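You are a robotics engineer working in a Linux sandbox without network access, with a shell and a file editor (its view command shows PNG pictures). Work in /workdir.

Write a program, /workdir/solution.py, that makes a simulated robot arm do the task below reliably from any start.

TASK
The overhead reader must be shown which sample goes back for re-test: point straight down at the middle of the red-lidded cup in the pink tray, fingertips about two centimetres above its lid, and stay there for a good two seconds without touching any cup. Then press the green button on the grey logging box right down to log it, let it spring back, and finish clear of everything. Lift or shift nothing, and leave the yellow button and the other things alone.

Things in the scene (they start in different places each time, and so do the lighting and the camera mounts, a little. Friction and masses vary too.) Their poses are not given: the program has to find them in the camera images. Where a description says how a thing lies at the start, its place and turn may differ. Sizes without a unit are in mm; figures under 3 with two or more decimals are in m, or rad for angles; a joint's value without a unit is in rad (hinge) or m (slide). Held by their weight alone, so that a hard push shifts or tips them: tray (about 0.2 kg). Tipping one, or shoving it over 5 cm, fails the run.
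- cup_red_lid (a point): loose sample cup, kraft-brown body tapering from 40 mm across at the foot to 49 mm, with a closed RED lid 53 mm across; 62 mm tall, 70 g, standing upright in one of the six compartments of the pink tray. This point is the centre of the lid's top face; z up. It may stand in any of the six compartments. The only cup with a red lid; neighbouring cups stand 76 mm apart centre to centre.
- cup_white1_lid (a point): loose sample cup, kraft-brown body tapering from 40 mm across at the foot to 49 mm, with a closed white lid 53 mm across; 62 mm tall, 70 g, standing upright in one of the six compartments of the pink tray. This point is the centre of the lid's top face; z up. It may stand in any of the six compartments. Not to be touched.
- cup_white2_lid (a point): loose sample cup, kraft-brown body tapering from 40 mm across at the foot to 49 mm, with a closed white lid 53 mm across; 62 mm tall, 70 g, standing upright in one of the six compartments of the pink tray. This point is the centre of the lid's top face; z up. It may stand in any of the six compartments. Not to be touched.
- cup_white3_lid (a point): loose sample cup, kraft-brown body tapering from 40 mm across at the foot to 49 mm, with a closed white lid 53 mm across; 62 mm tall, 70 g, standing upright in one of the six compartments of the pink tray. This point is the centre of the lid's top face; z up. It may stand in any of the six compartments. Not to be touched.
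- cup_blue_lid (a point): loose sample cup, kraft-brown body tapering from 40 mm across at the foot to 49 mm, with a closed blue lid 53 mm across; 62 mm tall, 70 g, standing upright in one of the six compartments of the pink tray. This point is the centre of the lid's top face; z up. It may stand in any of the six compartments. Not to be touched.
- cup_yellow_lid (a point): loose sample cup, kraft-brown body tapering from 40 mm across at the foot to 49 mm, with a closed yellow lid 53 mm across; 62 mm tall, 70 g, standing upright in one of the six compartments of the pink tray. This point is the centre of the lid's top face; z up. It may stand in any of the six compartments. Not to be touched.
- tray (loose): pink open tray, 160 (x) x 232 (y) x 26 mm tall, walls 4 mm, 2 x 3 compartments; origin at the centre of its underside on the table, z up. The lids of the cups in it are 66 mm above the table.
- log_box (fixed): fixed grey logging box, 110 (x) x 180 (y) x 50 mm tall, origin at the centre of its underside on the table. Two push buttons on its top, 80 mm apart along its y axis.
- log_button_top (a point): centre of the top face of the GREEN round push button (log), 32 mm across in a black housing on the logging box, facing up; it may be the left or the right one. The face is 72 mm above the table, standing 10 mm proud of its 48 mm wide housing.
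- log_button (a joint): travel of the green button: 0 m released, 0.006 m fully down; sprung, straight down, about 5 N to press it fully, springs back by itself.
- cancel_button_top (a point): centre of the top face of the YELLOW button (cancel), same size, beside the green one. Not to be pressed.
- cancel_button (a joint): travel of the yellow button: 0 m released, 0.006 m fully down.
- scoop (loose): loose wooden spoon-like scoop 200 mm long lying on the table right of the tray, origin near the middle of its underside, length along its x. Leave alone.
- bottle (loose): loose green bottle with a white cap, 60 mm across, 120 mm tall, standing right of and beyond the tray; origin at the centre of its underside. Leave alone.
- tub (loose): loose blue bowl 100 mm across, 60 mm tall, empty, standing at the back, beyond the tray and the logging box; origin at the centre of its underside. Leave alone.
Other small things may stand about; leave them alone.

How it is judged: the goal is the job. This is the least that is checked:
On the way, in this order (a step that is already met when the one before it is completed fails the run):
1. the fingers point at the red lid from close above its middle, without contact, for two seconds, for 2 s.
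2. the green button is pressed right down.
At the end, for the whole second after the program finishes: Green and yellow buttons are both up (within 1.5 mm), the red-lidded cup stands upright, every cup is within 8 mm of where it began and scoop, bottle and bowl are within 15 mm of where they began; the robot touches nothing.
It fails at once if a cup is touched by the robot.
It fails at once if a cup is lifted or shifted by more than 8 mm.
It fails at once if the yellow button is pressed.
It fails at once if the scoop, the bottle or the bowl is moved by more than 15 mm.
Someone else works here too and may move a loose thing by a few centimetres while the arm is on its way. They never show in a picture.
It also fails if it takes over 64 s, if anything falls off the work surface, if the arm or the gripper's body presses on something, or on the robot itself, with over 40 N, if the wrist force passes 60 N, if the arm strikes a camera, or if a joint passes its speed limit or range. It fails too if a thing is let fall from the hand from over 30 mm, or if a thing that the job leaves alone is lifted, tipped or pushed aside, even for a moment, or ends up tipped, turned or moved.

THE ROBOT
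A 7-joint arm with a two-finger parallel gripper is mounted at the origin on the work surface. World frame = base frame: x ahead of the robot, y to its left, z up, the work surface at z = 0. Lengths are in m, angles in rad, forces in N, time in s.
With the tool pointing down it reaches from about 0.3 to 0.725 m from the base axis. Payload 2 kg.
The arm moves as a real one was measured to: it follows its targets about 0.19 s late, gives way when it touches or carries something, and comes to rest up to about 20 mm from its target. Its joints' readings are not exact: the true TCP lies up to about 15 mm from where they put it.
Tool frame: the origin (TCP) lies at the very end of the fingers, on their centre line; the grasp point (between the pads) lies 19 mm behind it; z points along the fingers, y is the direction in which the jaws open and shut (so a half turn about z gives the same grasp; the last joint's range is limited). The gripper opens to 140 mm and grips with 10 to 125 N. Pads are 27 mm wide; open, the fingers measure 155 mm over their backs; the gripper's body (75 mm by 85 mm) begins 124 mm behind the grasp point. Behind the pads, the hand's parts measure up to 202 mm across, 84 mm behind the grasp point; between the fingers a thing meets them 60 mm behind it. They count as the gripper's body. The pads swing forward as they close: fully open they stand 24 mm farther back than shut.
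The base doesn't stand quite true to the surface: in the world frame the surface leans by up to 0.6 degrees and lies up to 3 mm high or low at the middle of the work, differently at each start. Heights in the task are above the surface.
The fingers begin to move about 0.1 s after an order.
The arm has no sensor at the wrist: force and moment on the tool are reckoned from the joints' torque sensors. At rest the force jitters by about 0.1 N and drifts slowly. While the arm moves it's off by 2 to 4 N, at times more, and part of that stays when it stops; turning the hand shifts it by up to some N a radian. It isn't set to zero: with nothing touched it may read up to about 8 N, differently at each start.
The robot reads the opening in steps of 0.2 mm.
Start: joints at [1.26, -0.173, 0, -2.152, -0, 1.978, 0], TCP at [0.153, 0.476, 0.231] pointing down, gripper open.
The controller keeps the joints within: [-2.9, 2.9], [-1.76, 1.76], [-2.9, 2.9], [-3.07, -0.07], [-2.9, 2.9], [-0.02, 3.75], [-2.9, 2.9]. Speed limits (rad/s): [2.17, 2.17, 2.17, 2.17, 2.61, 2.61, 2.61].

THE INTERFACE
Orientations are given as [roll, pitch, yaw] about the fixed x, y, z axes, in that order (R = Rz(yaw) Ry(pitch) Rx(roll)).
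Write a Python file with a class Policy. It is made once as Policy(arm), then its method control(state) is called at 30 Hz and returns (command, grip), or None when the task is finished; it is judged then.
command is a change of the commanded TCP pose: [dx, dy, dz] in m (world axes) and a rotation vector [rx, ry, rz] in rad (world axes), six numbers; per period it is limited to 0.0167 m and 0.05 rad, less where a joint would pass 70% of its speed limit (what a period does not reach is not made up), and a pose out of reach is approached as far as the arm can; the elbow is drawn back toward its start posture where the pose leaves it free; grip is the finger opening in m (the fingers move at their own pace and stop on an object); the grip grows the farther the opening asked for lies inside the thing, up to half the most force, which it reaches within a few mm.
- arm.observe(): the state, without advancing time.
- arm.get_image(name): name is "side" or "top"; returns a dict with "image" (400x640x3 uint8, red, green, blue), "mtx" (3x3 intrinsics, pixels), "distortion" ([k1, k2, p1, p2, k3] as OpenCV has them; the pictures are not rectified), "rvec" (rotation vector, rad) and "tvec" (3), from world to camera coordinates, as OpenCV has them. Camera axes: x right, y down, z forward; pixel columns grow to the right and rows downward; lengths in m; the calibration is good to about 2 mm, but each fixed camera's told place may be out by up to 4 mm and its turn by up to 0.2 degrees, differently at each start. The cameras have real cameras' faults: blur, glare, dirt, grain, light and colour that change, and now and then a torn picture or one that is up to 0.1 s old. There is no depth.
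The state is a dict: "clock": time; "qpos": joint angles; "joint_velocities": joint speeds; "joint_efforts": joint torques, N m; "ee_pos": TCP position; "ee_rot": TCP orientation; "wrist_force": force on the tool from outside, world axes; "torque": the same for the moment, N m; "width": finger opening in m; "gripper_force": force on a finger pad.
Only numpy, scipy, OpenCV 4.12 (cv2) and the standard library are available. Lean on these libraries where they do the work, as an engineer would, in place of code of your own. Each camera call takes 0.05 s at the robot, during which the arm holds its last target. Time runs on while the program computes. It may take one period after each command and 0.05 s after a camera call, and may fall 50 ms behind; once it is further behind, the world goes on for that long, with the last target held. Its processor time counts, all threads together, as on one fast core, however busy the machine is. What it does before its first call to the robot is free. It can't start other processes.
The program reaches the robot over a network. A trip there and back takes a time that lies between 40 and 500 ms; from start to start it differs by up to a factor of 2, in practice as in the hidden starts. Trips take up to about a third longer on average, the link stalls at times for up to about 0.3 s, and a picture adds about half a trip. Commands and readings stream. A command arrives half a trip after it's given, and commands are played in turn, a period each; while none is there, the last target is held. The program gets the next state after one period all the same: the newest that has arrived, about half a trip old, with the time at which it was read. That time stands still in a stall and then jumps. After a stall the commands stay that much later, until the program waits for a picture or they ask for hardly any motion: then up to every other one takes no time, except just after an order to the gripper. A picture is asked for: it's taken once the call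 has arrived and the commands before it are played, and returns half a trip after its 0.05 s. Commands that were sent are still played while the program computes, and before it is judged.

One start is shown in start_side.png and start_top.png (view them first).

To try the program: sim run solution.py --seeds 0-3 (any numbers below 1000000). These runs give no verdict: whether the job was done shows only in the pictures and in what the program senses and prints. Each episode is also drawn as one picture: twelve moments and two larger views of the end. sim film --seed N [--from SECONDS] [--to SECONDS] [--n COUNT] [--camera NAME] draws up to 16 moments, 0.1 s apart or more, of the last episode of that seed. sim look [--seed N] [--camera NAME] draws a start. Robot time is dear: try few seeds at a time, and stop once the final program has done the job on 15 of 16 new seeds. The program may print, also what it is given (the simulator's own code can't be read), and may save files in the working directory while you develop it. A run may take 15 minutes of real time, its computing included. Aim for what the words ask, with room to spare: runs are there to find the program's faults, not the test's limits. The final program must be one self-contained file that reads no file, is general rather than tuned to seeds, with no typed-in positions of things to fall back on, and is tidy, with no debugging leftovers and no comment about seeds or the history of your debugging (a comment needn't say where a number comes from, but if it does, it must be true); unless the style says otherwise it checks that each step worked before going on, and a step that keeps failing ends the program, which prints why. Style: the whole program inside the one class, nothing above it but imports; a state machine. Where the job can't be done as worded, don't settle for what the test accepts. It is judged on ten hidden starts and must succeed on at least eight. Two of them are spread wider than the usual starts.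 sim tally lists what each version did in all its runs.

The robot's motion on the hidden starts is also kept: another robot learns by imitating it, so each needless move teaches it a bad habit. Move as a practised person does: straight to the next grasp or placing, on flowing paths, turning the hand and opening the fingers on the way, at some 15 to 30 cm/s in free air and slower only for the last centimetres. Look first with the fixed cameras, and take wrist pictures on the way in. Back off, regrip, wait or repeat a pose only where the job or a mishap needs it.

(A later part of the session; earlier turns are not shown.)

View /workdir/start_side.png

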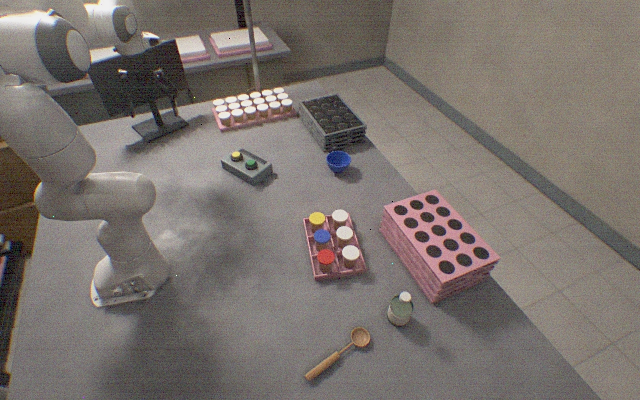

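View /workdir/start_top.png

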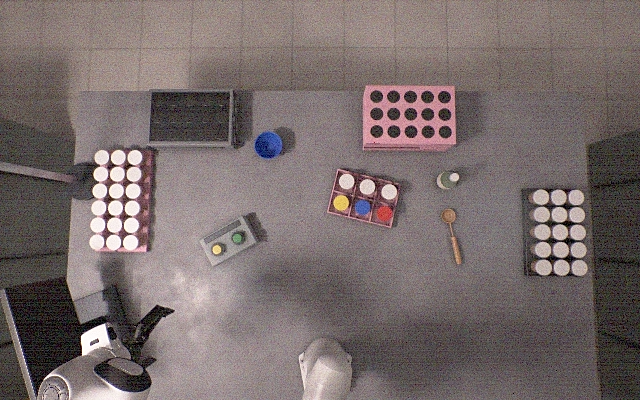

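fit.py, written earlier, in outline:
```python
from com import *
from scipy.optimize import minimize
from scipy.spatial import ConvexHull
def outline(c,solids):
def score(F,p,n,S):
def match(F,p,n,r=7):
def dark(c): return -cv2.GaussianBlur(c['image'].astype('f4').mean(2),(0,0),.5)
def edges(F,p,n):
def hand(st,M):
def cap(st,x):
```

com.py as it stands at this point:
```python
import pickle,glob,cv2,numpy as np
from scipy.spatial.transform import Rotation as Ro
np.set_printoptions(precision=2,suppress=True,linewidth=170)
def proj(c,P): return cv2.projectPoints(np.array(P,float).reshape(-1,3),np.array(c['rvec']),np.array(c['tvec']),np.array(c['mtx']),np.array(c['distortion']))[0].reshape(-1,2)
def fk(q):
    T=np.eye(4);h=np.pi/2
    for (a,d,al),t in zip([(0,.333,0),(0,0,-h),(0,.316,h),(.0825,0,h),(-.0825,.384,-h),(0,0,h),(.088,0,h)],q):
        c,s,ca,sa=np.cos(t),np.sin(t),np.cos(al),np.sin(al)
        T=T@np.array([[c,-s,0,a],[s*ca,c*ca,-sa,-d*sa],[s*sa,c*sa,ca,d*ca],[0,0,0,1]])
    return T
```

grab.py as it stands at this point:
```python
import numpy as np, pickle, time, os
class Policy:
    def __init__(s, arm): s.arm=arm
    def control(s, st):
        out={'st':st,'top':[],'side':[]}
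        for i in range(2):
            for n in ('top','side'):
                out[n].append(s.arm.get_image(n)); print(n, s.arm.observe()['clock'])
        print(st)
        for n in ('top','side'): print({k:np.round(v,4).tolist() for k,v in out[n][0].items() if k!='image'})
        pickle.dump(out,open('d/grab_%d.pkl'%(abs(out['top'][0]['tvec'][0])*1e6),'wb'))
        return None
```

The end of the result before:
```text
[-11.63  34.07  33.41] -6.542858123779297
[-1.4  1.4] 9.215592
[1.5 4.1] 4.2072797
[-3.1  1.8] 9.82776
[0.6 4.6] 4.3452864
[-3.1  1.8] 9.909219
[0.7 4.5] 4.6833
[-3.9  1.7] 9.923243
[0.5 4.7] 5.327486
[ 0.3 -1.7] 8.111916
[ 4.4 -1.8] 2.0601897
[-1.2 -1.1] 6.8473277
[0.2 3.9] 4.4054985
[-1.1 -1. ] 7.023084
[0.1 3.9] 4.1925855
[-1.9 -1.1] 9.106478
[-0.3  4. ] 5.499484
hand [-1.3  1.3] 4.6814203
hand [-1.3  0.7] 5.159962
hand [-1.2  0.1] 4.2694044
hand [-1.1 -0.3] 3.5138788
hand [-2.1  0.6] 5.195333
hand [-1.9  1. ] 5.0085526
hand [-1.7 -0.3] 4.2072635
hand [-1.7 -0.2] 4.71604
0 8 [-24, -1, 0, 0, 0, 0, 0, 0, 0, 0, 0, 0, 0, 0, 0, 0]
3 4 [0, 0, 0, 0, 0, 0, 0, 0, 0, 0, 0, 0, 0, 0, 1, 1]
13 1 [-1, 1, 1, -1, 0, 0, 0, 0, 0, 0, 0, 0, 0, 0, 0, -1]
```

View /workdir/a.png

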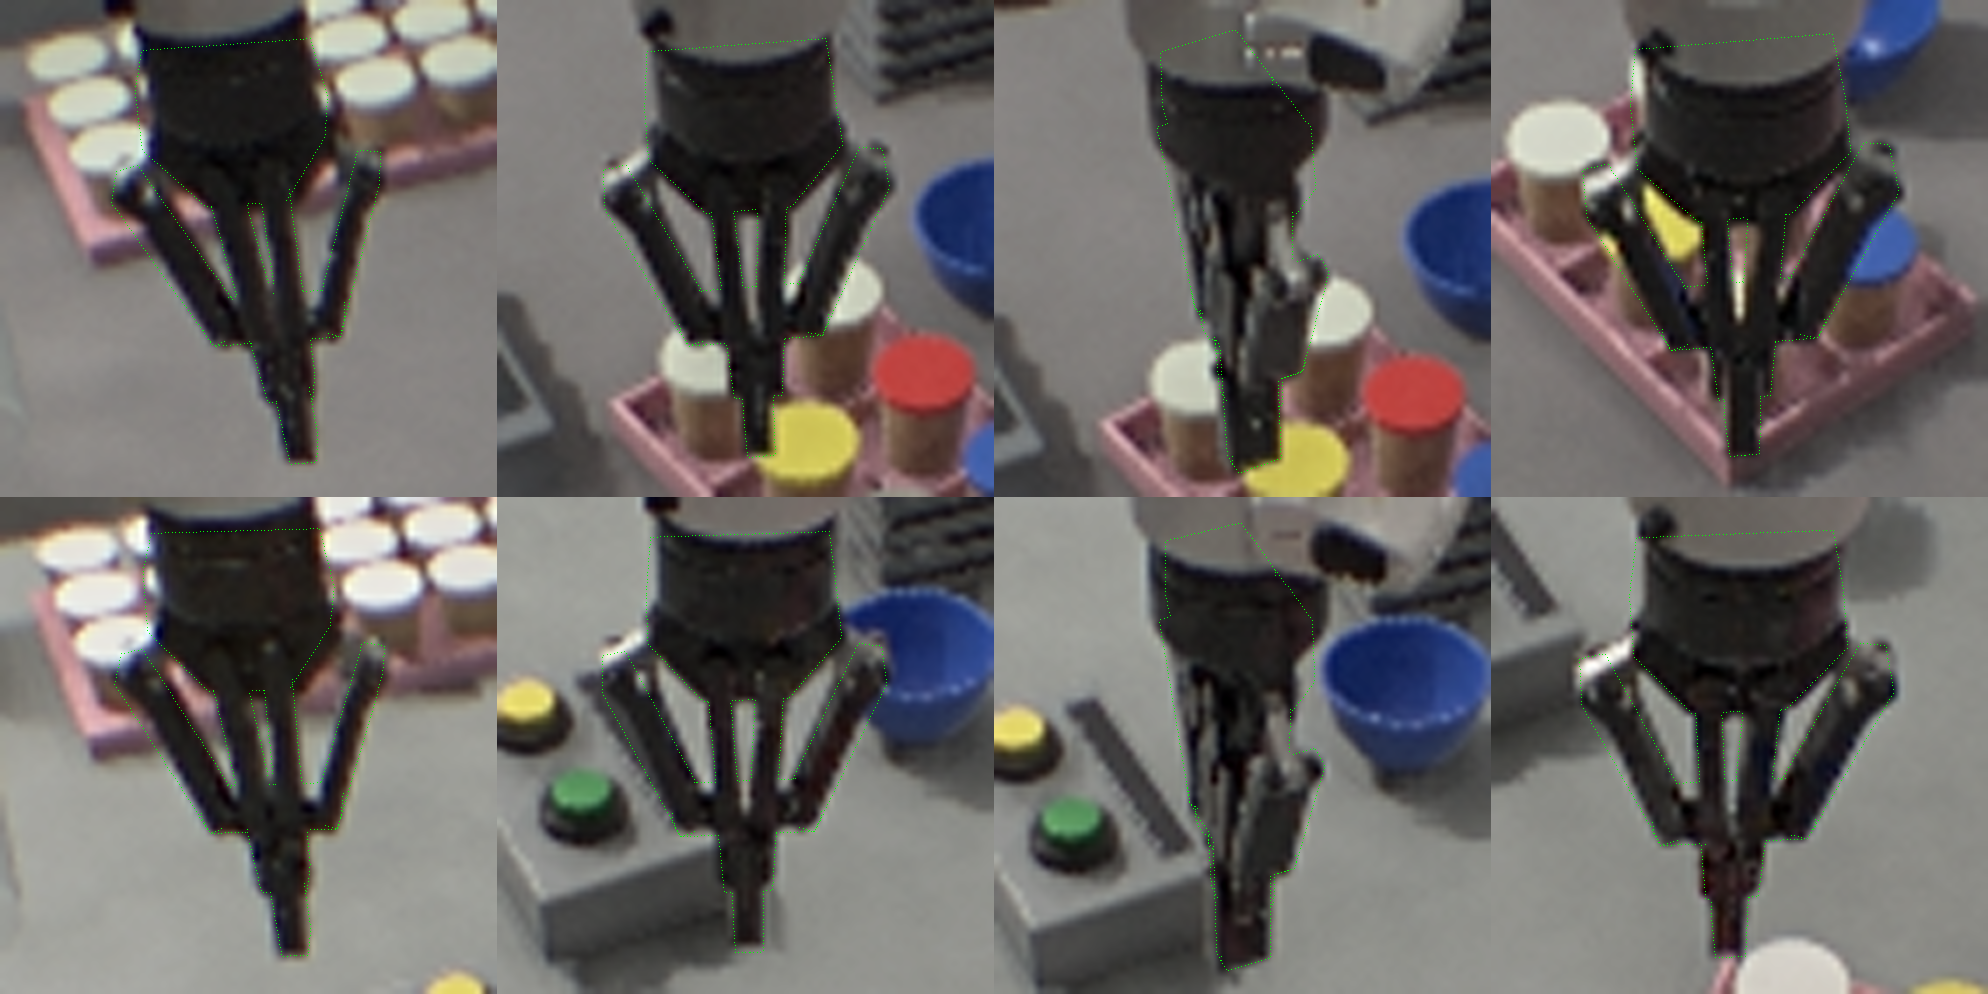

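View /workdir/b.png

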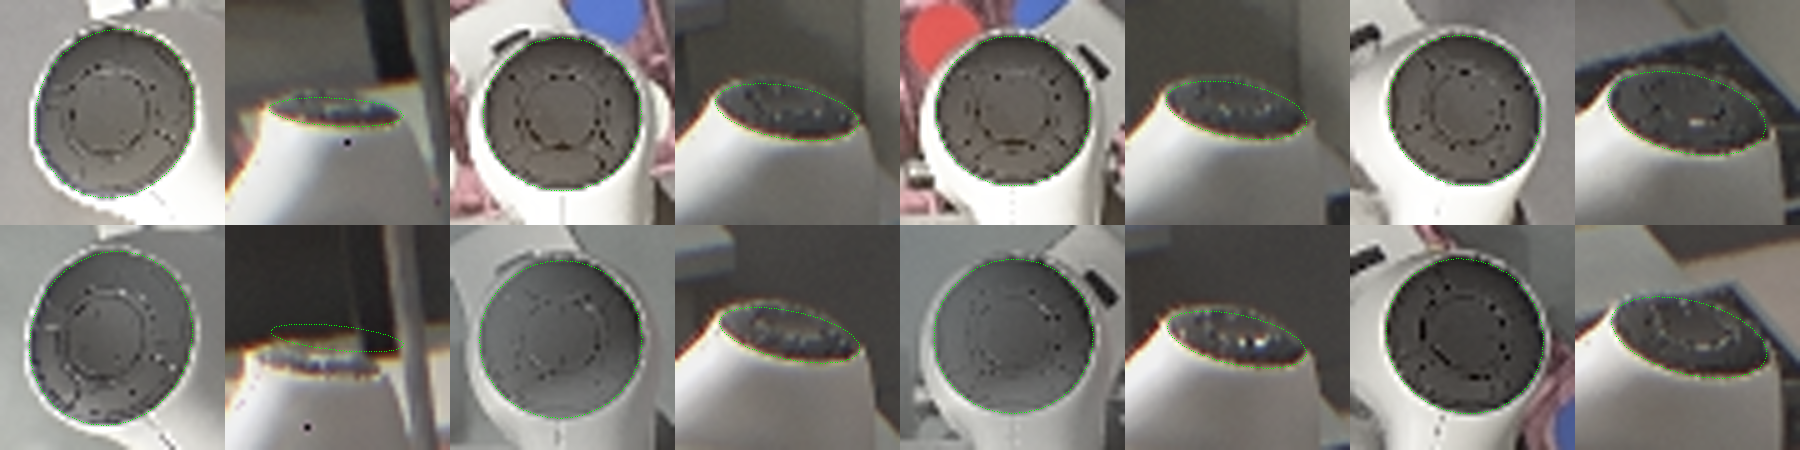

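```bash
cd /workdir; cat > fit2.py <<'E'
from fit import *
SH=[pickle.load(open(f,'rb'))[1] for f in sorted(glob.glob('d/probe*'))]
ims=[(d['side'],d['st'],dark(d['side'])) for sh in SH for d in sh[3:]]
def M(x):
    return [(x[0],[(0,0),(x[1],0),(x[1],70),(0,70)]),(x[0],[(0,x[2]),(x[3],x[2]),(x[4],80),(0,80)]),(x[5],[(0,x[6]),(x[7],x[6]),(x[7],x[8]),(0,x[8])]),
 (x[5],[(x[9],80),(x[7],x[6]),(x[10],158),(x[11],158)]),(x[12],[(x[13],80),(x[14],80),(x[15],180),(x[16],180)]),(x[12],[(0,x[17]),(x[18],x[17]),(x[19],186),(0,186)])]
x=np.array([11,6.5,39,11,13,13,76,30,85,20,60,50,17,3,12,17,8,155,18,40.])
def ol(c,st,x):
    p,n=outline(c,hand(st,M(x)));k=n[:,1]>-.6;return p[k],n[k]
for it in range(4):
    R=[match(F,*ol(c,st,x)) for c,st,F in ims];print(np.array([np.r_[s,v] for s,v in R]).T)
    def f(x):
        t=0
        for (c,st,F),(s,_) in zip(ims,R):
            p,n=ol(c,st,x);t+=(score(F,p,n,s[None])[0]-2)*len(p)
        return t
    for i in range(len(x)):
        a=np.array([-1.5,-.75,0,.75,1.5]);v=[f(x+np.eye(len(x))[i]*k) for k in a];q=np.polyfit(a,v,2);g=np.linspace(-1.5,1.5,31);x[i]+=g[np.polyval(q,g).argmax()]
    print(x)
print(M(x.round(1).tolist()))
E
python3 fit2.py
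```

```text
[[-1.2  -1.3  -1.3  -1.3  -1.2  -0.9  -1.2  -2.   -1.9  -2.   -2.   -1.7  -1.3  -1.7 ]
 [ 1.6   0.7   0.7   0.7   0.2  -0.7   0.1   0.8   0.6   0.7   0.6  -0.5  -0.9  -0.2 ]
 [ 5.19  5.79  5.91  5.74  5.53  3.61  4.37  5.79  5.34  5.46  5.46  4.78  4.37  5.77]]
[ 11.5   5.9  40.5  11.5  13.   11.5  76.4  29.   83.5  18.5  58.5  48.5  18.5   3.8  13.5  18.    7.5 153.5  17.7  40.3]
[[-1.1  -1.2  -1.2  -1.3  -1.2  -0.8  -1.   -1.8  -1.8  -1.8  -1.9  -1.8  -1.5  -1.7 ]
 [ 1.7   1.    1.    1.    0.3  -0.2   0.1   1.2   0.6   0.7   0.7  -0.3  -0.6  -0.  ]
 [ 5.41  6.41  6.51  6.39  6.11  4.02  5.    6.04  6.02  6.    6.    5.46  5.03  6.41]]
[ 11.1   6.   41.1  11.8  13.1  11.1  76.1  29.1  82.   17.5  57.   47.   19.2   4.2  12.3  18.9   7.2 154.2  17.1  40.4]
[[-1.   -1.2  -1.2  -1.2  -1.2  -0.9  -1.1  -1.7  -1.8  -1.8  -1.9  -1.8  -1.6  -1.7 ]
 [ 2.    1.1   1.1   1.1   0.4   0.1   0.4   1.4   0.8   0.8   0.8  -0.1  -0.3   0.2 ]
 [ 5.58  6.55  6.67  6.62  6.08  3.96  5.44  6.23  6.28  6.17  6.16  5.46  5.03  6.67]]
[ 11.    5.8  42.   11.8  13.3  10.9  76.4  29.5  80.5  17.6  55.5  45.5  19.3   4.3  11.4  19.9   6.9 154.5  16.8  40.3]
[[-1.   -1.2  -1.2  -1.2  -1.2  -0.9  -1.1  -1.7  -1.8  -1.8  -1.8  -1.8  -1.6  -1.7 ]
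 [ 2.1   1.3   1.2   1.2   0.5   0.4   0.5   1.5   0.9   0.9   0.9  -0.   -0.    0.3 ]
 [ 5.66  6.56  6.74  6.75  6.03  3.96  5.59  6.24  6.44  6.33  6.28  5.44  5.04  6.93]]
[ 11.    5.7  42.6  11.8  12.8  11.   76.8  29.8  79.   17.9  55.3  44.   19.3   4.4  10.7  20.2   6.8 155.   16.7  40.3]
[(11.0, [(0, 0), (5.7, 0), (5.7, 70), (0, 70)]), (11.0, [(0, 42.6), (11.8, 42.6), (12.8, 80), (0, 80)]), (11.0, [(0, 76.8), (29.8, 76.8), (29.8, 79.0), (0, 79.0)]), (11.0, [(17.9, 80), (29.8, 76.8), (55.3, 158), (44.0, 158)]), (19.3, [(4.4, 80), (10.7, 80), (20.2, 180), (6.8, 180)]), (19.3, [(0, 155.0), (16.7, 155.0), (40.3, 186), (0, 186)])]
```

```bash
cd /workdir; cat > solution.py <<'E'
from collections import deque
from itertools import product

import cv2
import numpy as np
from scipy.interpolate import BPoly
from scipy.ndimage import maximum_filter
from scipy.optimize import least_squares
from scipy.spatial import ConvexHull
from scipy.spatial.transform import Rotation


class Policy:
    """Point at the red lid for two seconds, then press the green button.

    States: survey -> approach -> sight -> descend -> point -> transfer -> press -> release
    -> done. A step that keeps failing leads to withdraw, which ends the program.

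    The joint readings are too rough for a 20 mm gap, so the hand is measured in the same
    pictures as the lid. One least-squares fit over all sightings gives the places of the
    things and the errors of the joints, the cameras and the surface.
    """

    # Scene. Discs: colour, radius, height of the face, depth of the coloured rim (m).
    RED_LID = ("red", 0.0265, 0.066, 0.005)
    BLUE_LID = ("blue", 0.0265, 0.066, 0.005)
    YELLOW_LID = ("yellow", 0.0265, 0.066, 0.005)
    GREEN_BUTTON = ("green", 0.016, 0.072, 0.005)
    YELLOW_BUTTON = ("yellow", 0.016, 0.072, 0.005)
    BUTTON_SPACING = 0.080
    BUTTON_TRAVEL = 0.006

    # Robot. Modified Denavit-Hartenberg rows (a, d, alpha), and last joint to TCP.
    LINKS = ((0, 0.333, 0), (0, 0, -np.pi / 2), (0, 0.316, np.pi / 2), (0.0825, 0, np.pi / 2),
             (-0.0825, 0.384, -np.pi / 2), (0, 0, np.pi / 2), (0.088, 0, np.pi / 2))
    TOOL_LENGTH = 0.35087
    # One shut finger as prisms, in mm: half thickness, corners (sideways, behind the TCP).
    FINGER = ((11, ((0, 0), (5.8, 0), (5.8, 70), (0, 70))),
              (11, ((0, 42), (11.8, 42), (13, 80), (0, 80))),
              (11, ((0, 76.5), (29.5, 76.5), (29.5, 82), (0, 82))),
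              (11, ((17.6, 80), (29.5, 76.5), (56, 158), (45.5, 158))),
              (19, ((4.3, 80), (11.4, 80), (19.5, 180), (7, 180))),
              (19, ((0, 154.5), (17, 154.5), (40.3, 186), (0, 186))))
    # The dark round cap on top of the wrist, in the last joint's frame at angle zero.
    CAP_CENTRE = (0.003, 0.0, -0.069)
    CAP_RADIUS = 0.0338
    CAP_TILT = -0.20

    # Vision.
    MIN_DISC_CONTRAST = 8.0
    MIN_EDGE_SCORE = 1.8
    MAX_MISFIT = 3.5  # in standard deviations of a sighting
    # Expected errors: joints; each camera's turn and place; the surface's height and lean.
    ERROR_SIZES = np.array([0.005] * 7 + ([0.0017] * 3 + [0.0025] * 3) * 2 + [0.002, 0.005, 0.005])
    JOINT_ERRORS = slice(0, 7)
    CAMERA_ERRORS = {"top": slice(7, 13), "side": slice(13, 19)}
    SURFACE_ERRORS = slice(19, 22)
    MID_REACH = (0.5, 0.0)

    # Motion.
    PERIOD = 1 / 30
    UP = np.array([0.0, 0.0, 1.0])
    FAST, SLOW, CREEP = 0.28, 0.035, 0.012  # m/s
    ACCELERATION = 0.55
    SIGHT_GAP = 0.055
    POINT_GAP = 0.020
    POINT_TIME = 2.3
    CLEAR_GAP = 0.06
    PRESS_LEAD = 0.008  # the arm gives way, so its target goes this far past the button's stop
    MAX_PRESS_LEAD = 0.035
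    PRESS_FORCE = 10.0
    MAX_FORCE = 28.0
    TRIM_GAIN = 1.5  # 1/s
    MAX_TRIM = 0.03
    PATIENCE = 5.0  # s that the arm may take to settle
    MAX_TRIES = 4

    def __init__(self, arm):
        cv2.setNumThreads(1)
        self.arm = arm
        self.now = None  # newest robot state
        self.state = self.survey
        self.waited = 0.0  # time in this state since its path ran out
        self.tries = {}

        self.errors = np.zeros(len(self.ERROR_SIZES))
        self.places = np.zeros((0, 2))  # x, y of each landmark
        self.discs = []  # what each landmark is
        self.sightings = []
        self.lid = self.button = None  # landmark numbers

        self.path = deque()
        self.recent = deque(maxlen=24)  # setpoints that the arm may still be following
        self.setpoint = self.sent = None
        self.trim = np.zeros(3)  # added to the setpoint against sag and friction

        self.pointing_since = None
        self.lid_checks = deque()
        self.free_force = deque(maxlen=20)
        self.force = deque(maxlen=5)
        self.pressed = False

    def control(self, state):
        self.now = state
        self.force.append(state["wrist_force"][2])
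        if self.setpoint is None:
            self.setpoint = self.sent = np.array(state["ee_pos"])
        self.state()
        if self.state == self.done:
            return None
        if self.path:
            self.setpoint = self.path.popleft()
        else:
            self.waited += self.PERIOD
        self.recent.append(self.setpoint)
        step = self.setpoint + self.trim - self.sent
        self.sent = self.sent + step
        # The hand starts pointing down with its flat to the side camera, and stays so, shut.
        return np.r_[step, 0.0, 0.0, 0.0], 0.0

    # ------------------------------------------------------------------ states

    def survey(self):
        """Find the red lid and the buttons from above and confirm them from the side."""
        top, side = self.look("top"), self.look("side")
        lid, buttons = self.find_red_lid(top), self.find_buttons(top)
        if lid is None or buttons is None:
            self.may_retry("the red lid or the buttons are not in sight")
            return
        self.discs = [self.RED_LID, self.GREEN_BUTTON, self.YELLOW_BUTTON]
        self.places = np.array([lid, *buttons])
        self.lid, self.button = 0, 1
        if not self.fuse([self.see_disc(view, mark) for view in (top, side) for mark in range(3)]):
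            self.may_retry("the cameras disagree about the lid or the buttons")
            return
        self.plan_arc(self.above(self.lid, self.SIGHT_GAP), rise=0.0, drop=0.08)
        self.enter(self.approach)

    def approach(self):
        """Travel to a safe gap above the lid."""
        if self.path:
            self.adjust_trim()
        elif self.at_rest():
            self.enter(self.sight)
        elif self.waited > self.PATIENCE:
            self.give_up("the arm did not come to rest above the red lid")

    def sight(self):
        """Measure where the hand really is, and see whether the lid is still there."""
        if self.now["width"] > 0.003:
            self.give_up("the fingers did not shut")
            return
        top, side = self.look("top"), self.look("side")
        if not self.locate_hand(top, side):
            self.may_retry("the hand cannot be made out above the lid")
            return
        moved = self.follow_lid(side)
        if moved is None:
            self.may_retry("the red lid is lost from sight")
        elif moved < 0.015:
            self.aim_at_lid()
        elif self.may_retry("the red lid keeps moving"):
            self.plan([self.above(self.lid, self.SIGHT_GAP)])
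            self.enter(self.approach)

    def descend(self):
        """Come down to the pointing gap and settle there."""
        self.adjust_trim()
        if not self.path and self.is_pointing(0.004, 0.003):
            self.pointing_since = self.now["clock"]
            self.lid_checks = deque((0.3 * self.POINT_TIME, 0.85 * self.POINT_TIME))
            self.enter(self.point)
        elif self.waited > self.PATIENCE and self.may_retry("the hand does not settle on the lid"):
            self.aim_at_lid()

    def point(self):
        """Hold still, making sure that the lid stays under the fingers."""
        self.adjust_trim(slack=0.0015)
        held = self.now["clock"] - self.pointing_since
        if not self.is_pointing(0.007, 0.005):
            if self.may_retry("the lid does not stay under the fingers"):
                self.aim_at_lid()
        elif self.lid_checks:
            if held < self.lid_checks[0]:
                return
            if self.follow_lid(self.look("side")) is None:
                self.may_retry("the red lid is lost from sight")
            else:
                self.lid_checks.popleft()
        elif held >= self.POINT_TIME:
            self.aim_at_button(rise=0.09, drop=0.07)

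    def transfer(self):
        """Swing over to the button, noting what the force reads while nothing is touched."""
        self.adjust_trim()
        self.free_force.append(self.force[-1])
        aside, gap = self.tip_from(self.button)
        if aside < 0.02 and gap < 0.008:
            self.enter(self.press)
        elif self.push() > self.MAX_FORCE or self.waited > self.PATIENCE:
            self.give_up("the way to the green button is blocked")

    def press(self):
        """Push until the force is well above the spring's: the button is then at its stop."""
        stop = self.above(self.button, -self.BUTTON_TRAVEL)
        aside, gap = self.tip_from(self.button)
        self.pressed = (self.push() > self.PRESS_FORCE and aside < 0.014
                        and abs(gap + self.BUTTON_TRAVEL) < 0.007)
        if (self.pressed or self.push() > self.MAX_FORCE
                or stop[2] - self.setpoint[2] > self.MAX_PRESS_LEAD):
            self.plan([self.above(self.button, self.CLEAR_GAP)])
            self.enter(self.release)
        elif not self.path:
            self.path.append(self.setpoint - self.UP * self.CREEP * self.PERIOD)

    def release(self):
        """Lift clear, so that the button springs back; press again if it did not go down."""
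        if self.path or self.tip_from(self.button)[1] < 0.7 * self.CLEAR_GAP:
            if self.waited > self.PATIENCE:
                self.give_up("the hand did not come clear of the button")
        elif self.pressed:
            print("Pointed at the red lid and pressed the green button.")
            self.enter(self.done)
        elif self.at_rest() or self.waited > self.PATIENCE:
            if self.may_retry("the green button does not go down to its stop"):
                self.locate_hand(self.look("top"), self.look("side"))
                self.aim_at_button(rise=0.0, drop=0.0)

    def withdraw(self):
        """Rise clear after a failure."""
        if not self.path:
            self.enter(self.done)

    def done(self):
        """The program has ended."""

    # ------------------------------------------------------------- transitions

    def enter(self, state):
        self.state = state
        self.waited = 0.0

    def aim_at_lid(self):
        goal = self.above(self.lid, self.POINT_GAP)
        self.plan([np.r_[goal[:2], (goal[2] + self.setpoint[2]) / 2], goal], speed=0.08)
        self.enter(self.descend)

    def aim_at_button(self, rise, drop):
        gap = 0.018
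        self.plan_arc(self.above(self.button, gap), rise, drop,
                      plunge=gap + self.BUTTON_TRAVEL + self.PRESS_LEAD)
        self.enter(self.transfer)

    def may_retry(self, trouble):
        """Count a failure; give up, and return False, once it has come too often."""
        self.tries[trouble] = self.tries.get(trouble, 0) + 1
        if self.tries[trouble] <= self.MAX_TRIES:
            return True
        self.give_up(trouble)
        return False

    def give_up(self, trouble):
        print(f"Giving up: {trouble}.")
        if self.state != self.survey:
            self.plan([self.setpoint + self.UP * self.CLEAR_GAP])
        self.enter(self.withdraw)

    # ------------------------------------------------------------------ motion

    def plan(self, controls, speed=FAST, plunge=0.0):
        """Queue a Bezier curve from the setpoint, running on slowly straight down by plunge."""
        curve = BPoly(np.array([self.setpoint, *controls])[:, None], [0, 1])(np.linspace(0, 1, 200))
        curve = np.vstack([curve, curve[-1] - self.UP * plunge])
        along = np.r_[0, np.cumsum(np.linalg.norm(np.diff(curve, axis=0), axis=1))]
        self.path.clear()
        left, pace = along[-1], 0.0
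        while left > 0:
            pace = min(speed, pace + self.ACCELERATION * self.PERIOD,
                       np.sqrt(2 * self.ACCELERATION * left),
                       np.sqrt(self.SLOW ** 2 + 2 * self.ACCELERATION * max(left - plunge, 0)))
            left -= pace * self.PERIOD
            self.path.append(np.array([np.interp(along[-1] - left, along, c) for c in curve.T]))

    def plan_arc(self, goal, rise, drop, plunge=0.0):
        """Queue an arc that leaves upward and arrives from above."""
        self.plan([self.setpoint + self.UP * rise, goal + self.UP * drop, goal], plunge=plunge)

    def adjust_trim(self, slack=0.0):
        """Integrate the part of the tracking error that lag does not explain."""
        tip = self.now["ee_pos"]
        low, high = np.min(self.recent, axis=0) - slack, np.max(self.recent, axis=0) + slack
        change = self.TRIM_GAIN * self.PERIOD * (np.clip(tip, low, high) - tip)
        self.trim = np.clip(self.trim + change, -self.MAX_TRIM, self.MAX_TRIM)

    def at_rest(self):
        return (np.linalg.norm(self.now["ee_pos"] - self.setpoint) < self.MAX_TRIM
                and np.abs(self.now["joint_velocities"]).max() < 0.04 and self.waited > 0.3)

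    def above(self, mark, gap):
        """What the TCP reading is when the fingertips really are gap above a landmark."""
        tip = self.tool_points(self.now["qpos"], self.errors, np.zeros(3))
        face = self.face(mark, self.errors, self.places)
        return face + self.UP * gap + self.now["ee_pos"] - tip

    def tip_from(self, mark):
        """How far the fingertips are beside and above a landmark."""
        offset = self.now["ee_pos"] - self.above(mark, 0.0)
        return np.hypot(*offset[:2]), offset[2]

    def is_pointing(self, max_aside, max_gap_error):
        aside, gap = self.tip_from(self.lid)
        return aside < max_aside and abs(gap - self.POINT_GAP) < max_gap_error

    def push(self):
        return np.median(self.force) - np.median(self.free_force)

    # ---------------------------------------------------------------- geometry

    def wrist_points(self, joints, errors, points):
        """World positions of points given in the last joint's frame."""
        pose = np.eye(4)
        for (a, d, alpha), angle in zip(self.LINKS, joints + errors[self.JOINT_ERRORS]):
            c, s, ca, sa = np.cos(angle), np.sin(angle), np.cos(alpha), np.sin(alpha)
            pose = pose @ [[c, -s, 0, a], [s * ca, c * ca, -sa, -d * sa],
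                           [s * sa, c * sa, ca, d * ca], [0, 0, 0, 1]]
        return points @ pose[:3, :3].T + pose[:3, 3]

    def tool_points(self, joints, errors, points):
        return self.wrist_points(joints, errors, points + (0, 0, self.TOOL_LENGTH))

    def face(self, mark, errors, places):
        """Centre of a landmark's top face."""
        surface = errors[self.SURFACE_ERRORS]
        height = self.discs[mark][2] + surface[0] + surface[1:] @ (places[mark] - self.MID_REACH)
        return np.append(places[mark], height)

    def project(self, view, errors, points):
        error = errors[self.CAMERA_ERRORS[view["name"]]]
        local = np.reshape(points, (-1, 3)) @ view["rotation"].T + view["tvec"]
        pixels, _ = cv2.projectPoints(local, error[:3], error[3:], view["mtx"], view["distortion"])
        return pixels.reshape(-1, 2)

    @staticmethod
    def circle(radius):
        angles = np.linspace(0, 2 * np.pi, 36, endpoint=False)
        return radius * np.c_[np.cos(angles), np.sin(angles), np.zeros_like(angles)]

    def fuse(self, new):
        """Refit errors and places with new sightings; refuse them if missing or inconsistent."""
        if None in new:
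            return False
        sightings, count = self.sightings + new, len(self.errors)

        def unpack(x):
            return x[:count] * self.ERROR_SIZES, self.places + 0.003 * x[count:].reshape(-1, 2)

        def misfit(x):
            errors, places = unpack(x)
            return np.concatenate([x[:count]] + [
                (self.project(view, errors, where(errors, places))[0] - pixel) / sigma
                for view, where, pixel, sigma in sightings])

        start = np.r_[self.errors / self.ERROR_SIZES, np.zeros(self.places.size)]
        fit = least_squares(misfit, start, method="lm", ftol=1e-2, xtol=1e-2)
        if np.abs(fit.fun).max() > self.MAX_MISFIT:
            return False
        self.errors, self.places = unpack(fit.x)
        self.sightings = sightings
        return True

    # ------------------------------------------------------------------ vision

    def look(self, name):
        """Take a picture, balanced so that the grey surface reads 100 in every channel."""
        view = {key: np.asarray(value) for key, value in self.arm.get_image(name).items()}
        self.now = self.arm.observe()
        grey = np.median(view["image"][120:340:4, 160:480:4], axis=(0, 1))
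        image = view["image"] * (100 / np.maximum(grey, 1)).astype(np.float32)
        view.update(name=name, image=cv2.GaussianBlur(image, (0, 0), 0.5),
                    rotation=cv2.Rodrigues(view["rvec"])[0], joints=np.array(self.now["qpos"]))
        return view

    @staticmethod
    def strength(image, colour):
        """How strongly each pixel shows a colour."""
        r, g, b = cv2.split(image)
        if colour == "red":
            return r - np.maximum(g, b) - 0.5 * np.abs(g - b)
        if colour == "green":
            return g - (r + b) / 2 - 0.5 * np.maximum(r - b, 0)
        if colour == "blue":
            return b - np.maximum(r, g)
        if colour == "yellow":
            return np.minimum(r, g) - b
        return -(r + g + b) / 3

    def find_discs(self, view, disc):
        """Places within reach that look like the disc, as (contrast, xy)."""
        colour, radius, height, _ = disc
        cell, zoom = 0.003, 8
        x, y = np.mgrid[0.2:0.8:cell * zoom, -0.6:0.6:cell * zoom]
        grid = np.dstack([x, y, np.full_like(x, height)])
        pixels = self.project(view, self.errors, grid).reshape(*x.shape, 2)
        fine = cv2.resize(np.dstack([x, y, pixels]).astype(np.float32), None, fx=zoom, fy=zoom)
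        plane = cv2.remap(view["image"], fine[..., 2], fine[..., 3], cv2.INTER_LINEAR)
        plane = cv2.GaussianBlur(self.strength(plane, colour), (0, 0), 1.0)
        # The colour has to fill the whole disc and be absent all around it.
        distance = cell * np.hypot(*np.mgrid[-13:14, -13:14])
        inside = (distance < radius - 0.007).astype(np.uint8)
        around = (np.abs(distance - radius - 0.008) < cell / 2).astype(np.uint8)
        contrast = cv2.erode(plane, inside) - np.maximum(cv2.dilate(plane, around), 0)
        peaks = (contrast == maximum_filter(contrast, 11)) & (contrast > self.MIN_DISC_CONTRAST)
        return list(zip(contrast[peaks], fine[peaks][:, :2].astype(float)))

    def find_red_lid(self, view):
        """The clearest red disc with a blue or yellow lid near enough to share its tray."""
        others = self.find_discs(view, self.BLUE_LID) + self.find_discs(view, self.YELLOW_LID)
        found = [(contrast, xy) for contrast, xy in self.find_discs(view, self.RED_LID)
                 if any(0.055 < np.linalg.norm(xy - other) < 0.19 for _, other in others)]
        return max(found, key=lambda lid: lid[0])[1] if found else None

    def find_buttons(self, view):
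        """The clearest pair of a green and a yellow disc at the buttons' spacing."""
        pairs = product(self.find_discs(view, self.GREEN_BUTTON),
                        self.find_discs(view, self.YELLOW_BUTTON))
        found = [(a * b, green, yellow) for (a, green), (b, yellow) in pairs
                 if abs(np.linalg.norm(green - yellow) - self.BUTTON_SPACING) < 0.012]
        return max(found, key=lambda pair: pair[0])[1:] if found else None

    def outline(self, view, solids):
        """Pixels and outward normals along the joint silhouette of convex solids."""
        hulls = [ConvexHull(self.project(view, self.errors, solid)) for solid in solids]
        pieces = []
        for hull in hulls:
            corners = hull.points[hull.vertices]
            sides = np.roll(corners, -1, axis=0) - corners
            lengths = np.linalg.norm(sides, axis=1)
            starts = np.r_[0, np.cumsum(lengths)]
            along = np.arange(0.25, starts[-1], 0.5)
            side = np.searchsorted(starts, along) - 1
            tangents = sides[side] / lengths[side, None]
            pixels = corners[side] + tangents * (along - starts[side])[:, None]
            normals = tangents[:, ::-1] * (1, -1)
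            beyond = np.c_[pixels + 0.7 * normals, np.ones(len(pixels))]
            free = np.all([(beyond @ other.equations.T).max(axis=1) > 0 for other in hulls], axis=0)
            pieces.append(np.c_[pixels, normals][free])
        return np.hsplit(np.vstack(pieces), 2)

    def see(self, view, colour, solids, where, sigma, reach, lower_edges=False):
        """Slide the solids' outline onto the edges of a colour. Gives a sighting, or None.

        where(errors, places) is the point of the solids that the sighting stands for;
        sigma is its accuracy and reach the range of the search, both in pixels.
        """
        pixels, normals = self.outline(view, solids)
        weights = np.maximum(1 + 2 * normals[:, 1], 0) if lower_edges else None
        strength = self.strength(view["image"], colour)
        shift = np.zeros(2)
        for span, step, method in ((reach, 0.8, cv2.INTER_LINEAR), (0.8, 0.1, cv2.INTER_CUBIC)):
            shifts = shift + np.mgrid[-span:span + step:step, -span:span + step:step].reshape(2, -1).T
            inner, outer = (
                cv2.remap(strength, np.float32(pixels + out * normals) + np.float32(shifts[:, None]),
                          None, method) for out in (-0.6, 0.6))
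            edge = inner - outer
            scores = np.average(edge / np.sqrt(np.abs(edge) + 10), axis=1, weights=weights)
            shift = shifts[scores.argmax()]
        if scores.max() < self.MIN_EDGE_SCORE:
            return None
        expected = self.project(view, self.errors, where(self.errors, self.places))[0]
        return view, where, expected + shift, sigma

    def see_disc(self, view, mark, reach=6):
        def where(errors, places):
            return self.face(mark, errors, places)

        colour, radius, _, rim = self.discs[mark]
        ring = where(self.errors, self.places) + self.circle(radius)
        return self.see(view, colour, [np.vstack([ring, ring - self.UP * rim])], where, 0.3, reach)

    def see_fingers(self, view):
        def where(errors, _places):
            return self.tool_points(view["joints"], errors, np.array([0, 0, -0.08]))

        prisms = [[(x, sign * y, -behind) for y, behind in corners for x in (-half, half)]
                  for half, corners in self.FINGER for sign in (-1, 1)]
        solids = [self.tool_points(view["joints"], self.errors, np.array(p) / 1000) for p in prisms]
        return self.see(view, "dark", solids, where, (0.2, 0.5), 8, lower_edges=True)

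    def see_cap(self, view):
        def where(errors, _places, offset=(0, 0, 0)):
            joints = np.append(view["joints"][:6], 0)
            return self.wrist_points(joints, errors, np.add(offset, self.CAP_CENTRE))

        ring = Rotation.from_euler("y", self.CAP_TILT).apply(self.circle(self.CAP_RADIUS))
        return self.see(view, "dark", [where(self.errors, self.places, ring)], where, 0.35, 8,
                        lower_edges=view["name"] == "side")

    def locate_hand(self, top, side):
        """Fit the joint errors to the fingers and the wrist cap; one view of the cap may fail."""
        fingers, caps = self.see_fingers(side), [self.see_cap(top), self.see_cap(side)]
        return any(self.fuse([fingers] + some) for some in (caps, caps[:1], caps[1:]))

    def follow_lid(self, side):
        """Find the red lid again. Gives how far it has moved, or None if it is not seen."""
        before = self.places[self.lid]
        # It may stand somewhere else by now, so it gets a landmark of its own.
        mark = len(self.discs)
        self.discs.append(self.RED_LID)
        self.places = np.vstack([self.places, before])
        sighting = self.see_disc(side, mark, reach=26)
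        if sighting is None:
            return None
        _, where, pixel, _ = sighting
        move = least_squares(
            lambda xy: self.project(side, self.errors, where(self.errors, self.places + xy))[0] - pixel,
            np.zeros(2), method="lm").x
        if np.linalg.norm(move) > 0.004:
            self.places[mark] += move
            self.sightings.append(sighting)
            self.lid = mark
        return np.linalg.norm(move)
E
python3 - <<'E'
s=open('/workdir/solution.py').read()
a=s.index('    def follow_lid')
s=s[:a]+'''    def follow_lid(self, side):
        """Find the red lid again. Gives how far it has moved, or None if it is not seen."""
        sighting = self.see_disc(side, self.lid, reach=26)
        if sighting is None:
            return None
        _, where, pixel, _ = sighting

        def misfit(move):
            return self.project(side, self.errors, where(self.errors, self.places + move))[0] - pixel

        move = least_squares(misfit, np.zeros(2), method="lm").x
        if np.linalg.norm(move) > 0.004:
            # The earlier sightings still hold for the old place, so this is a new landmark.
            self.places = np.vstack([self.places, self.places[self.lid] + move])
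            self.discs.append(self.RED_LID)
            self.lid = len(self.discs) - 1
            self.sightings.append((side, partial(self.face, self.lid), *sighting[2:]))
        return np.linalg.norm(move)
'''
s=s.replace('''        def where(errors, places):
            return self.face(mark, errors, places)

        colour''','''        where = partial(self.face, mark)
        colour''').replace('from itertools','from functools import partial\nfrom itertools')
open('/workdir/solution.py','w').write(s)
E
cat > mkdev.sh <<'E'
sed 's/^class Policy:/class Base:/; s/^        if scores.max() < self.MIN_EDGE_SCORE:/        self.note("see",view["name"],colour,len(solids),shift.round(1),round(scores.max(),1))\n&/; s/^        if np.abs(fit.fun).max() > self.MAX_MISFIT:/        self.note("fuse",np.abs(fit.fun).max().round(1),np.abs(fit.fun).argmax())\n&/' solution.py > dev.py
cat >> dev.py <<'F'

import pickle
class Policy(Base):
    def __init__(s,arm): super().__init__(arm); s.log=[]; s.views=[]; s.notes=[]; s.tl=[]
    def note(s,*a): s.notes.append(a)
    def may_retry(s,t): print('RETRY',t); return super().may_retry(t)
    def enter(s,st): s.tl.append('%s %.1f'%(st.__name__,s.now['clock'])); super().enter(st)
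    def look(s,n):
        v=super().look(n); v['state']=s.state.__name__; v['now']=s.now; s.views.append(v); return v
    def follow_lid(s,v):
        m=super().follow_lid(v); s.tl.append('(lid %s)'%(m if m is None else round(m*1e3,1))); return m
    def control(s,st):
        r=super().control(st)
        if s.lid is not None:
            s.log.append(dict(st=s.now,state=s.state.__name__,sp=s.setpoint,trim=s.trim,lid=s.now['ee_pos']-s.above(s.lid,0),btn=s.now['ee_pos']-s.above(s.button,0),push=s.push() if s.free_force else 0))
        if r is None:
            key=int(abs(s.views[0]['tvec'][0])*1e6); print(key,' '.join(s.tl))
            np.set_printoptions(precision=1,suppress=True)
            P=np.array([l['lid'] for l in s.log if l['state']=='point'])*1e3
            if len(P): print('point',P.min(0),P.max(0),'lowest %.1f'%(1e3*min(l['lid'][2] for l in s.log if np.hypot(*l['lid'][:2])<.03)))
            b=max(s.log,key=lambda l:l['push']); print('press',b['btn']*1e3,'%.1f N'%b['push'],'tcp err',(s.tool_points(st['qpos'],s.errors,np.zeros(3))-st['ee_pos'])*1e3,'places',(s.places[:2]*1e3).ravel())
            pickle.dump(dict(log=s.log,views=s.views,notes=s.notes,errors=s.errors,places=s.places),open('d/run_%d.pkl'%key,'wb'))
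        return r
F
E
sh mkdev.sh; cat > off.py <<'E'
from com import *
import dev,time
class A:
    def __init__(s,d): s.d=d
    def get_image(s,n): c=s.d[n]; return c[0] if type(c)==list else c
    def observe(s): return s.d['st']
R=[]
for f in sorted(glob.glob('d/grab*')):
    d=pickle.load(open(f,'rb'));p=dev.Policy(A(d));t=time.process_time();p.control(d['st']);print(f,time.process_time()-t,p.places.ravel());print(*p.notes,sep='\n')
    for k in(p.RED_LID,p.BLUE_LID,p.YELLOW_LID,p.GREEN_BUTTON,p.YELLOW_BUTTON): print(k[0],[int(c) for c,_ in p.find_discs(p.views[0],k)],end=' ')
    r=[]
    for m in range(3):
        for rim in np.arange(0,.0111,.002): p.discs[m]=p.discs[m][:3]+(rim+1e-5,);p.see_disc(p.views[1],m);r.append(p.notes[-1][-1])
    R.append(r);print()
print(np.mean(R,0).reshape(3,-1))
for f in sorted(glob.glob('d/probe*')):
    sh=pickle.load(open(f,'rb'))[1]
    for i in(4,9):
        p=dev.Policy(A(sh[0]));p.control(sh[0]['st']);p.arm.d=sh[i];t=time.process_time();p.locate_hand(p.look('top'),p.look('side'));m=p.follow_lid(p.views[-1]);print(time.process_time()-t,m,p.notes[7:],(p.tool_points(p.now['qpos'],p.errors,np.zeros(3))-p.now['ee_pos'])*1e3)
E
python3 off.py
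```

```text
d/grab_1141.pkl 0.05681634000000002 [ 0.59 -0.06  0.47  0.25  0.45  0.17]
('see', 'top', 'red', 1, array([-0.2,  0.1]), np.float32(4.3))
('see', 'top', 'green', 1, array([-0.2,  0.4]), np.float32(3.3))
('see', 'top', 'yellow', 1, array([-0.3, -0.2]), np.float32(4.6))
('see', 'side', 'red', 1, array([0.1, 0.2]), np.float32(3.9))
('see', 'side', 'green', 1, array([-0.5, -0.3]), np.float32(3.4))
('see', 'side', 'yellow', 1, array([0., 0.]), np.float32(3.1))
('fuse', np.float64(0.7), np.int64(31))
red [45] blue [46] yellow [10, 51] green [34] yellow [53, 15] 
d/grab_11831.pkl 0.05421527000000004 [0.64 0.05 0.39 0.24 0.39 0.16]
('see', 'top', 'red', 1, array([ 0.3, -0.3]), np.float32(4.8))
('see', 'top', 'green', 1, array([-0.3, -0.3]), np.float32(2.8))
('see', 'top', 'yellow', 1, array([0. , 0.6]), np.float32(4.5))
('see', 'side', 'red', 1, array([2.3, 2. ]), np.float32(6.0))
('see', 'side', 'green', 1, array([2.1, 1.8]), np.float32(3.2))
('see', 'side', 'yellow', 1, array([1.4, 1.8]), np.float32(5.4))
('fuse', np.float64(0.9), np.int64(17))
red [55] blue [55] yellow [8, 64] green [28] yellow [52, 20] 
d/grab_2072.pkl 0.05657450999999991 [ 0.56 -0.23  0.46  0.31  0.48  0.39]
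('see', 'top', 'red', 1, array([ 0.7, -0.5]), np.float32(3.8))
('see', 'top', 'green', 1, array([0.2, 0. ]), np.float32(3.5))
('see', 'top', 'yellow', 1, array([-0.6,  0. ]), np.float32(4.3))
('see', 'side', 'red', 1, array([0.7, 1.3]), np.float32(3.4))
('see', 'side', 'green', 1, array([0.5, 1.2]), np.float32(3.8))
('see', 'side', 'yellow', 1, array([0.2, 1. ]), np.float32(4.4))
('fuse', np.float64(0.6), np.int64(13))
red [39] blue [36] yellow [8, 9, 9, 51, 9] green [37] yellow [50, 13] 
d/grab_21105.pkl 0.05704635000000002 [ 0.48 -0.07  0.45  0.41  0.43  0.33]
('see', 'top', 'red', 1, array([-0.1,  0.2]), np.float32(4.0))
('see', 'top', 'green', 1, array([0., 0.]), np.float32(2.9))
('see', 'top', 'yellow', 1, array([-0.7, -0.3]), np.float32(4.0))
('see', 'side', 'red', 1, array([-1.,  0.]), np.float32(3.6))
('see', 'side', 'green', 1, array([-0.7, -0.8]), np.float32(3.0))
('see', 'side', 'yellow', 1, array([-0.6, -0.5]), np.float32(4.0))
('fuse', np.float64(1.1), np.int64(31))
red [39] blue [50] yellow [11, 8, 51] green [26] yellow [47, 15] 
d/grab_565.pkl 0.055346960000000056 [0.51 0.04 0.46 0.39 0.44 0.31]
('see', 'top', 'red', 1, array([0.1, 0.1]), np.float32(3.9))
('see', 'top', 'green', 1, array([-0.3,  0. ]), np.float32(2.7))
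('see', 'top', 'yellow', 1, array([-0.2,  0.2]), np.float32(3.5))
('see', 'side', 'red', 1, array([-0.1, -0.3]), np.float32(4.8))
('see', 'side', 'green', 1, array([-0.7, -0.2]), np.float32(3.6))
('see', 'side', 'yellow', 1, array([-0.2, -0.1]), np.float32(4.6))
('fuse', np.float64(0.8), np.int64(30))
red [41] blue [38] yellow [9, 52] green [27] yellow [44, 8, 14] 
d/grab_9045.pkl 0.056662710000000116 [ 0.51 -0.2   0.5   0.17  0.49  0.25]
('see', 'top', 'red', 1, array([ 0.5, -0.1]), np.float32(4.1))
('see', 'top', 'green', 1, array([ 0. , -0.2]), np.float32(2.8))
('see', 'top', 'yellow', 1, array([-0.7,  0.5]), np.float32(4.3))
('see', 'side', 'red', 1, array([-0.9,  1.3]), np.float32(4.9))
('see', 'side', 'green', 1, array([-0.9,  0.4]), np.float32(3.4))
('see', 'side', 'yellow', 1, array([-1.7,  0. ]), np.float32(5.0))
('fuse', np.float64(0.5), np.int64(11))
red [41] blue [40] yellow [11, 56] green [26] yellow [53, 14] 
[[4.28 4.42 4.43 4.4  4.32 4.2 ]
 [3.45 3.47 3.43 3.35 3.23 3.1 ]
 [4.45 4.45 4.42 4.38 4.28 4.17]]
0.06289772000000005 0.0005078394507949248 [('see', 'side', 'dark', 12, array([-2.2,  0. ]), np.float64(6.6)), ('see', 'top', 'dark', 1, array([-1.8,  2. ]), np.float32(7.6)), ('see', 'side', 'dark', 1, array([-2.2, -0.8]), np.float64(7.5)), ('fuse', np.float64(1.5), np.int64(11)), ('see', 'side', 'red', 1, array([0. , 0.1]), np.float32(5.8))] [-2.3   2.71 -0.26]
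0.06164449999999988 None [('see', 'side', 'dark', 12, array([-2.2, -0.9]), np.float64(5.4)), ('see', 'top', 'dark', 1, array([-2.2,  1.8]), np.float32(7.8)), ('see', 'side', 'dark', 1, array([-2.4, -0.9]), np.float64(7.6)), ('fuse', np.float64(1.5), np.int64(11)), ('see', 'side', 'red', 1, array([22.1, 21.1]), np.float32(1.8))] [-1.03  3.57 -0.15]
0.06114989999999998 0.00036679640400957174 [('see', 'side', 'dark', 12, array([-1.3,  0.7]), np.float64(5.2)), ('see', 'top', 'dark', 1, array([-1.2,  0.8]), np.float32(5.3)), ('see', 'side', 'dark', 1, array([-0.6, -0.2]), np.float64(6.4)), ('fuse', np.float64(1.0), np.int64(35)), ('see', 'side', 'red', 1, array([0. , 0.1]), np.float32(4.7))] [-2.75  0.86 -1.62]
0.07269920000000019 0.0 [('see', 'side', 'dark', 12, array([-1.1,  0. ]), np.float64(6.0)), ('see', 'top', 'dark', 1, array([-1.3,  0.7]), np.float32(7.5)), ('see', 'side', 'dark', 1, array([-0.7, -0.2]), np.float64(6.5)), ('fuse', np.float64(0.8), np.int64(16)), ('see', 'side', 'red', 1, array([0., 0.]), np.float32(4.8))] [-1.41  1.6  -1.05]
```

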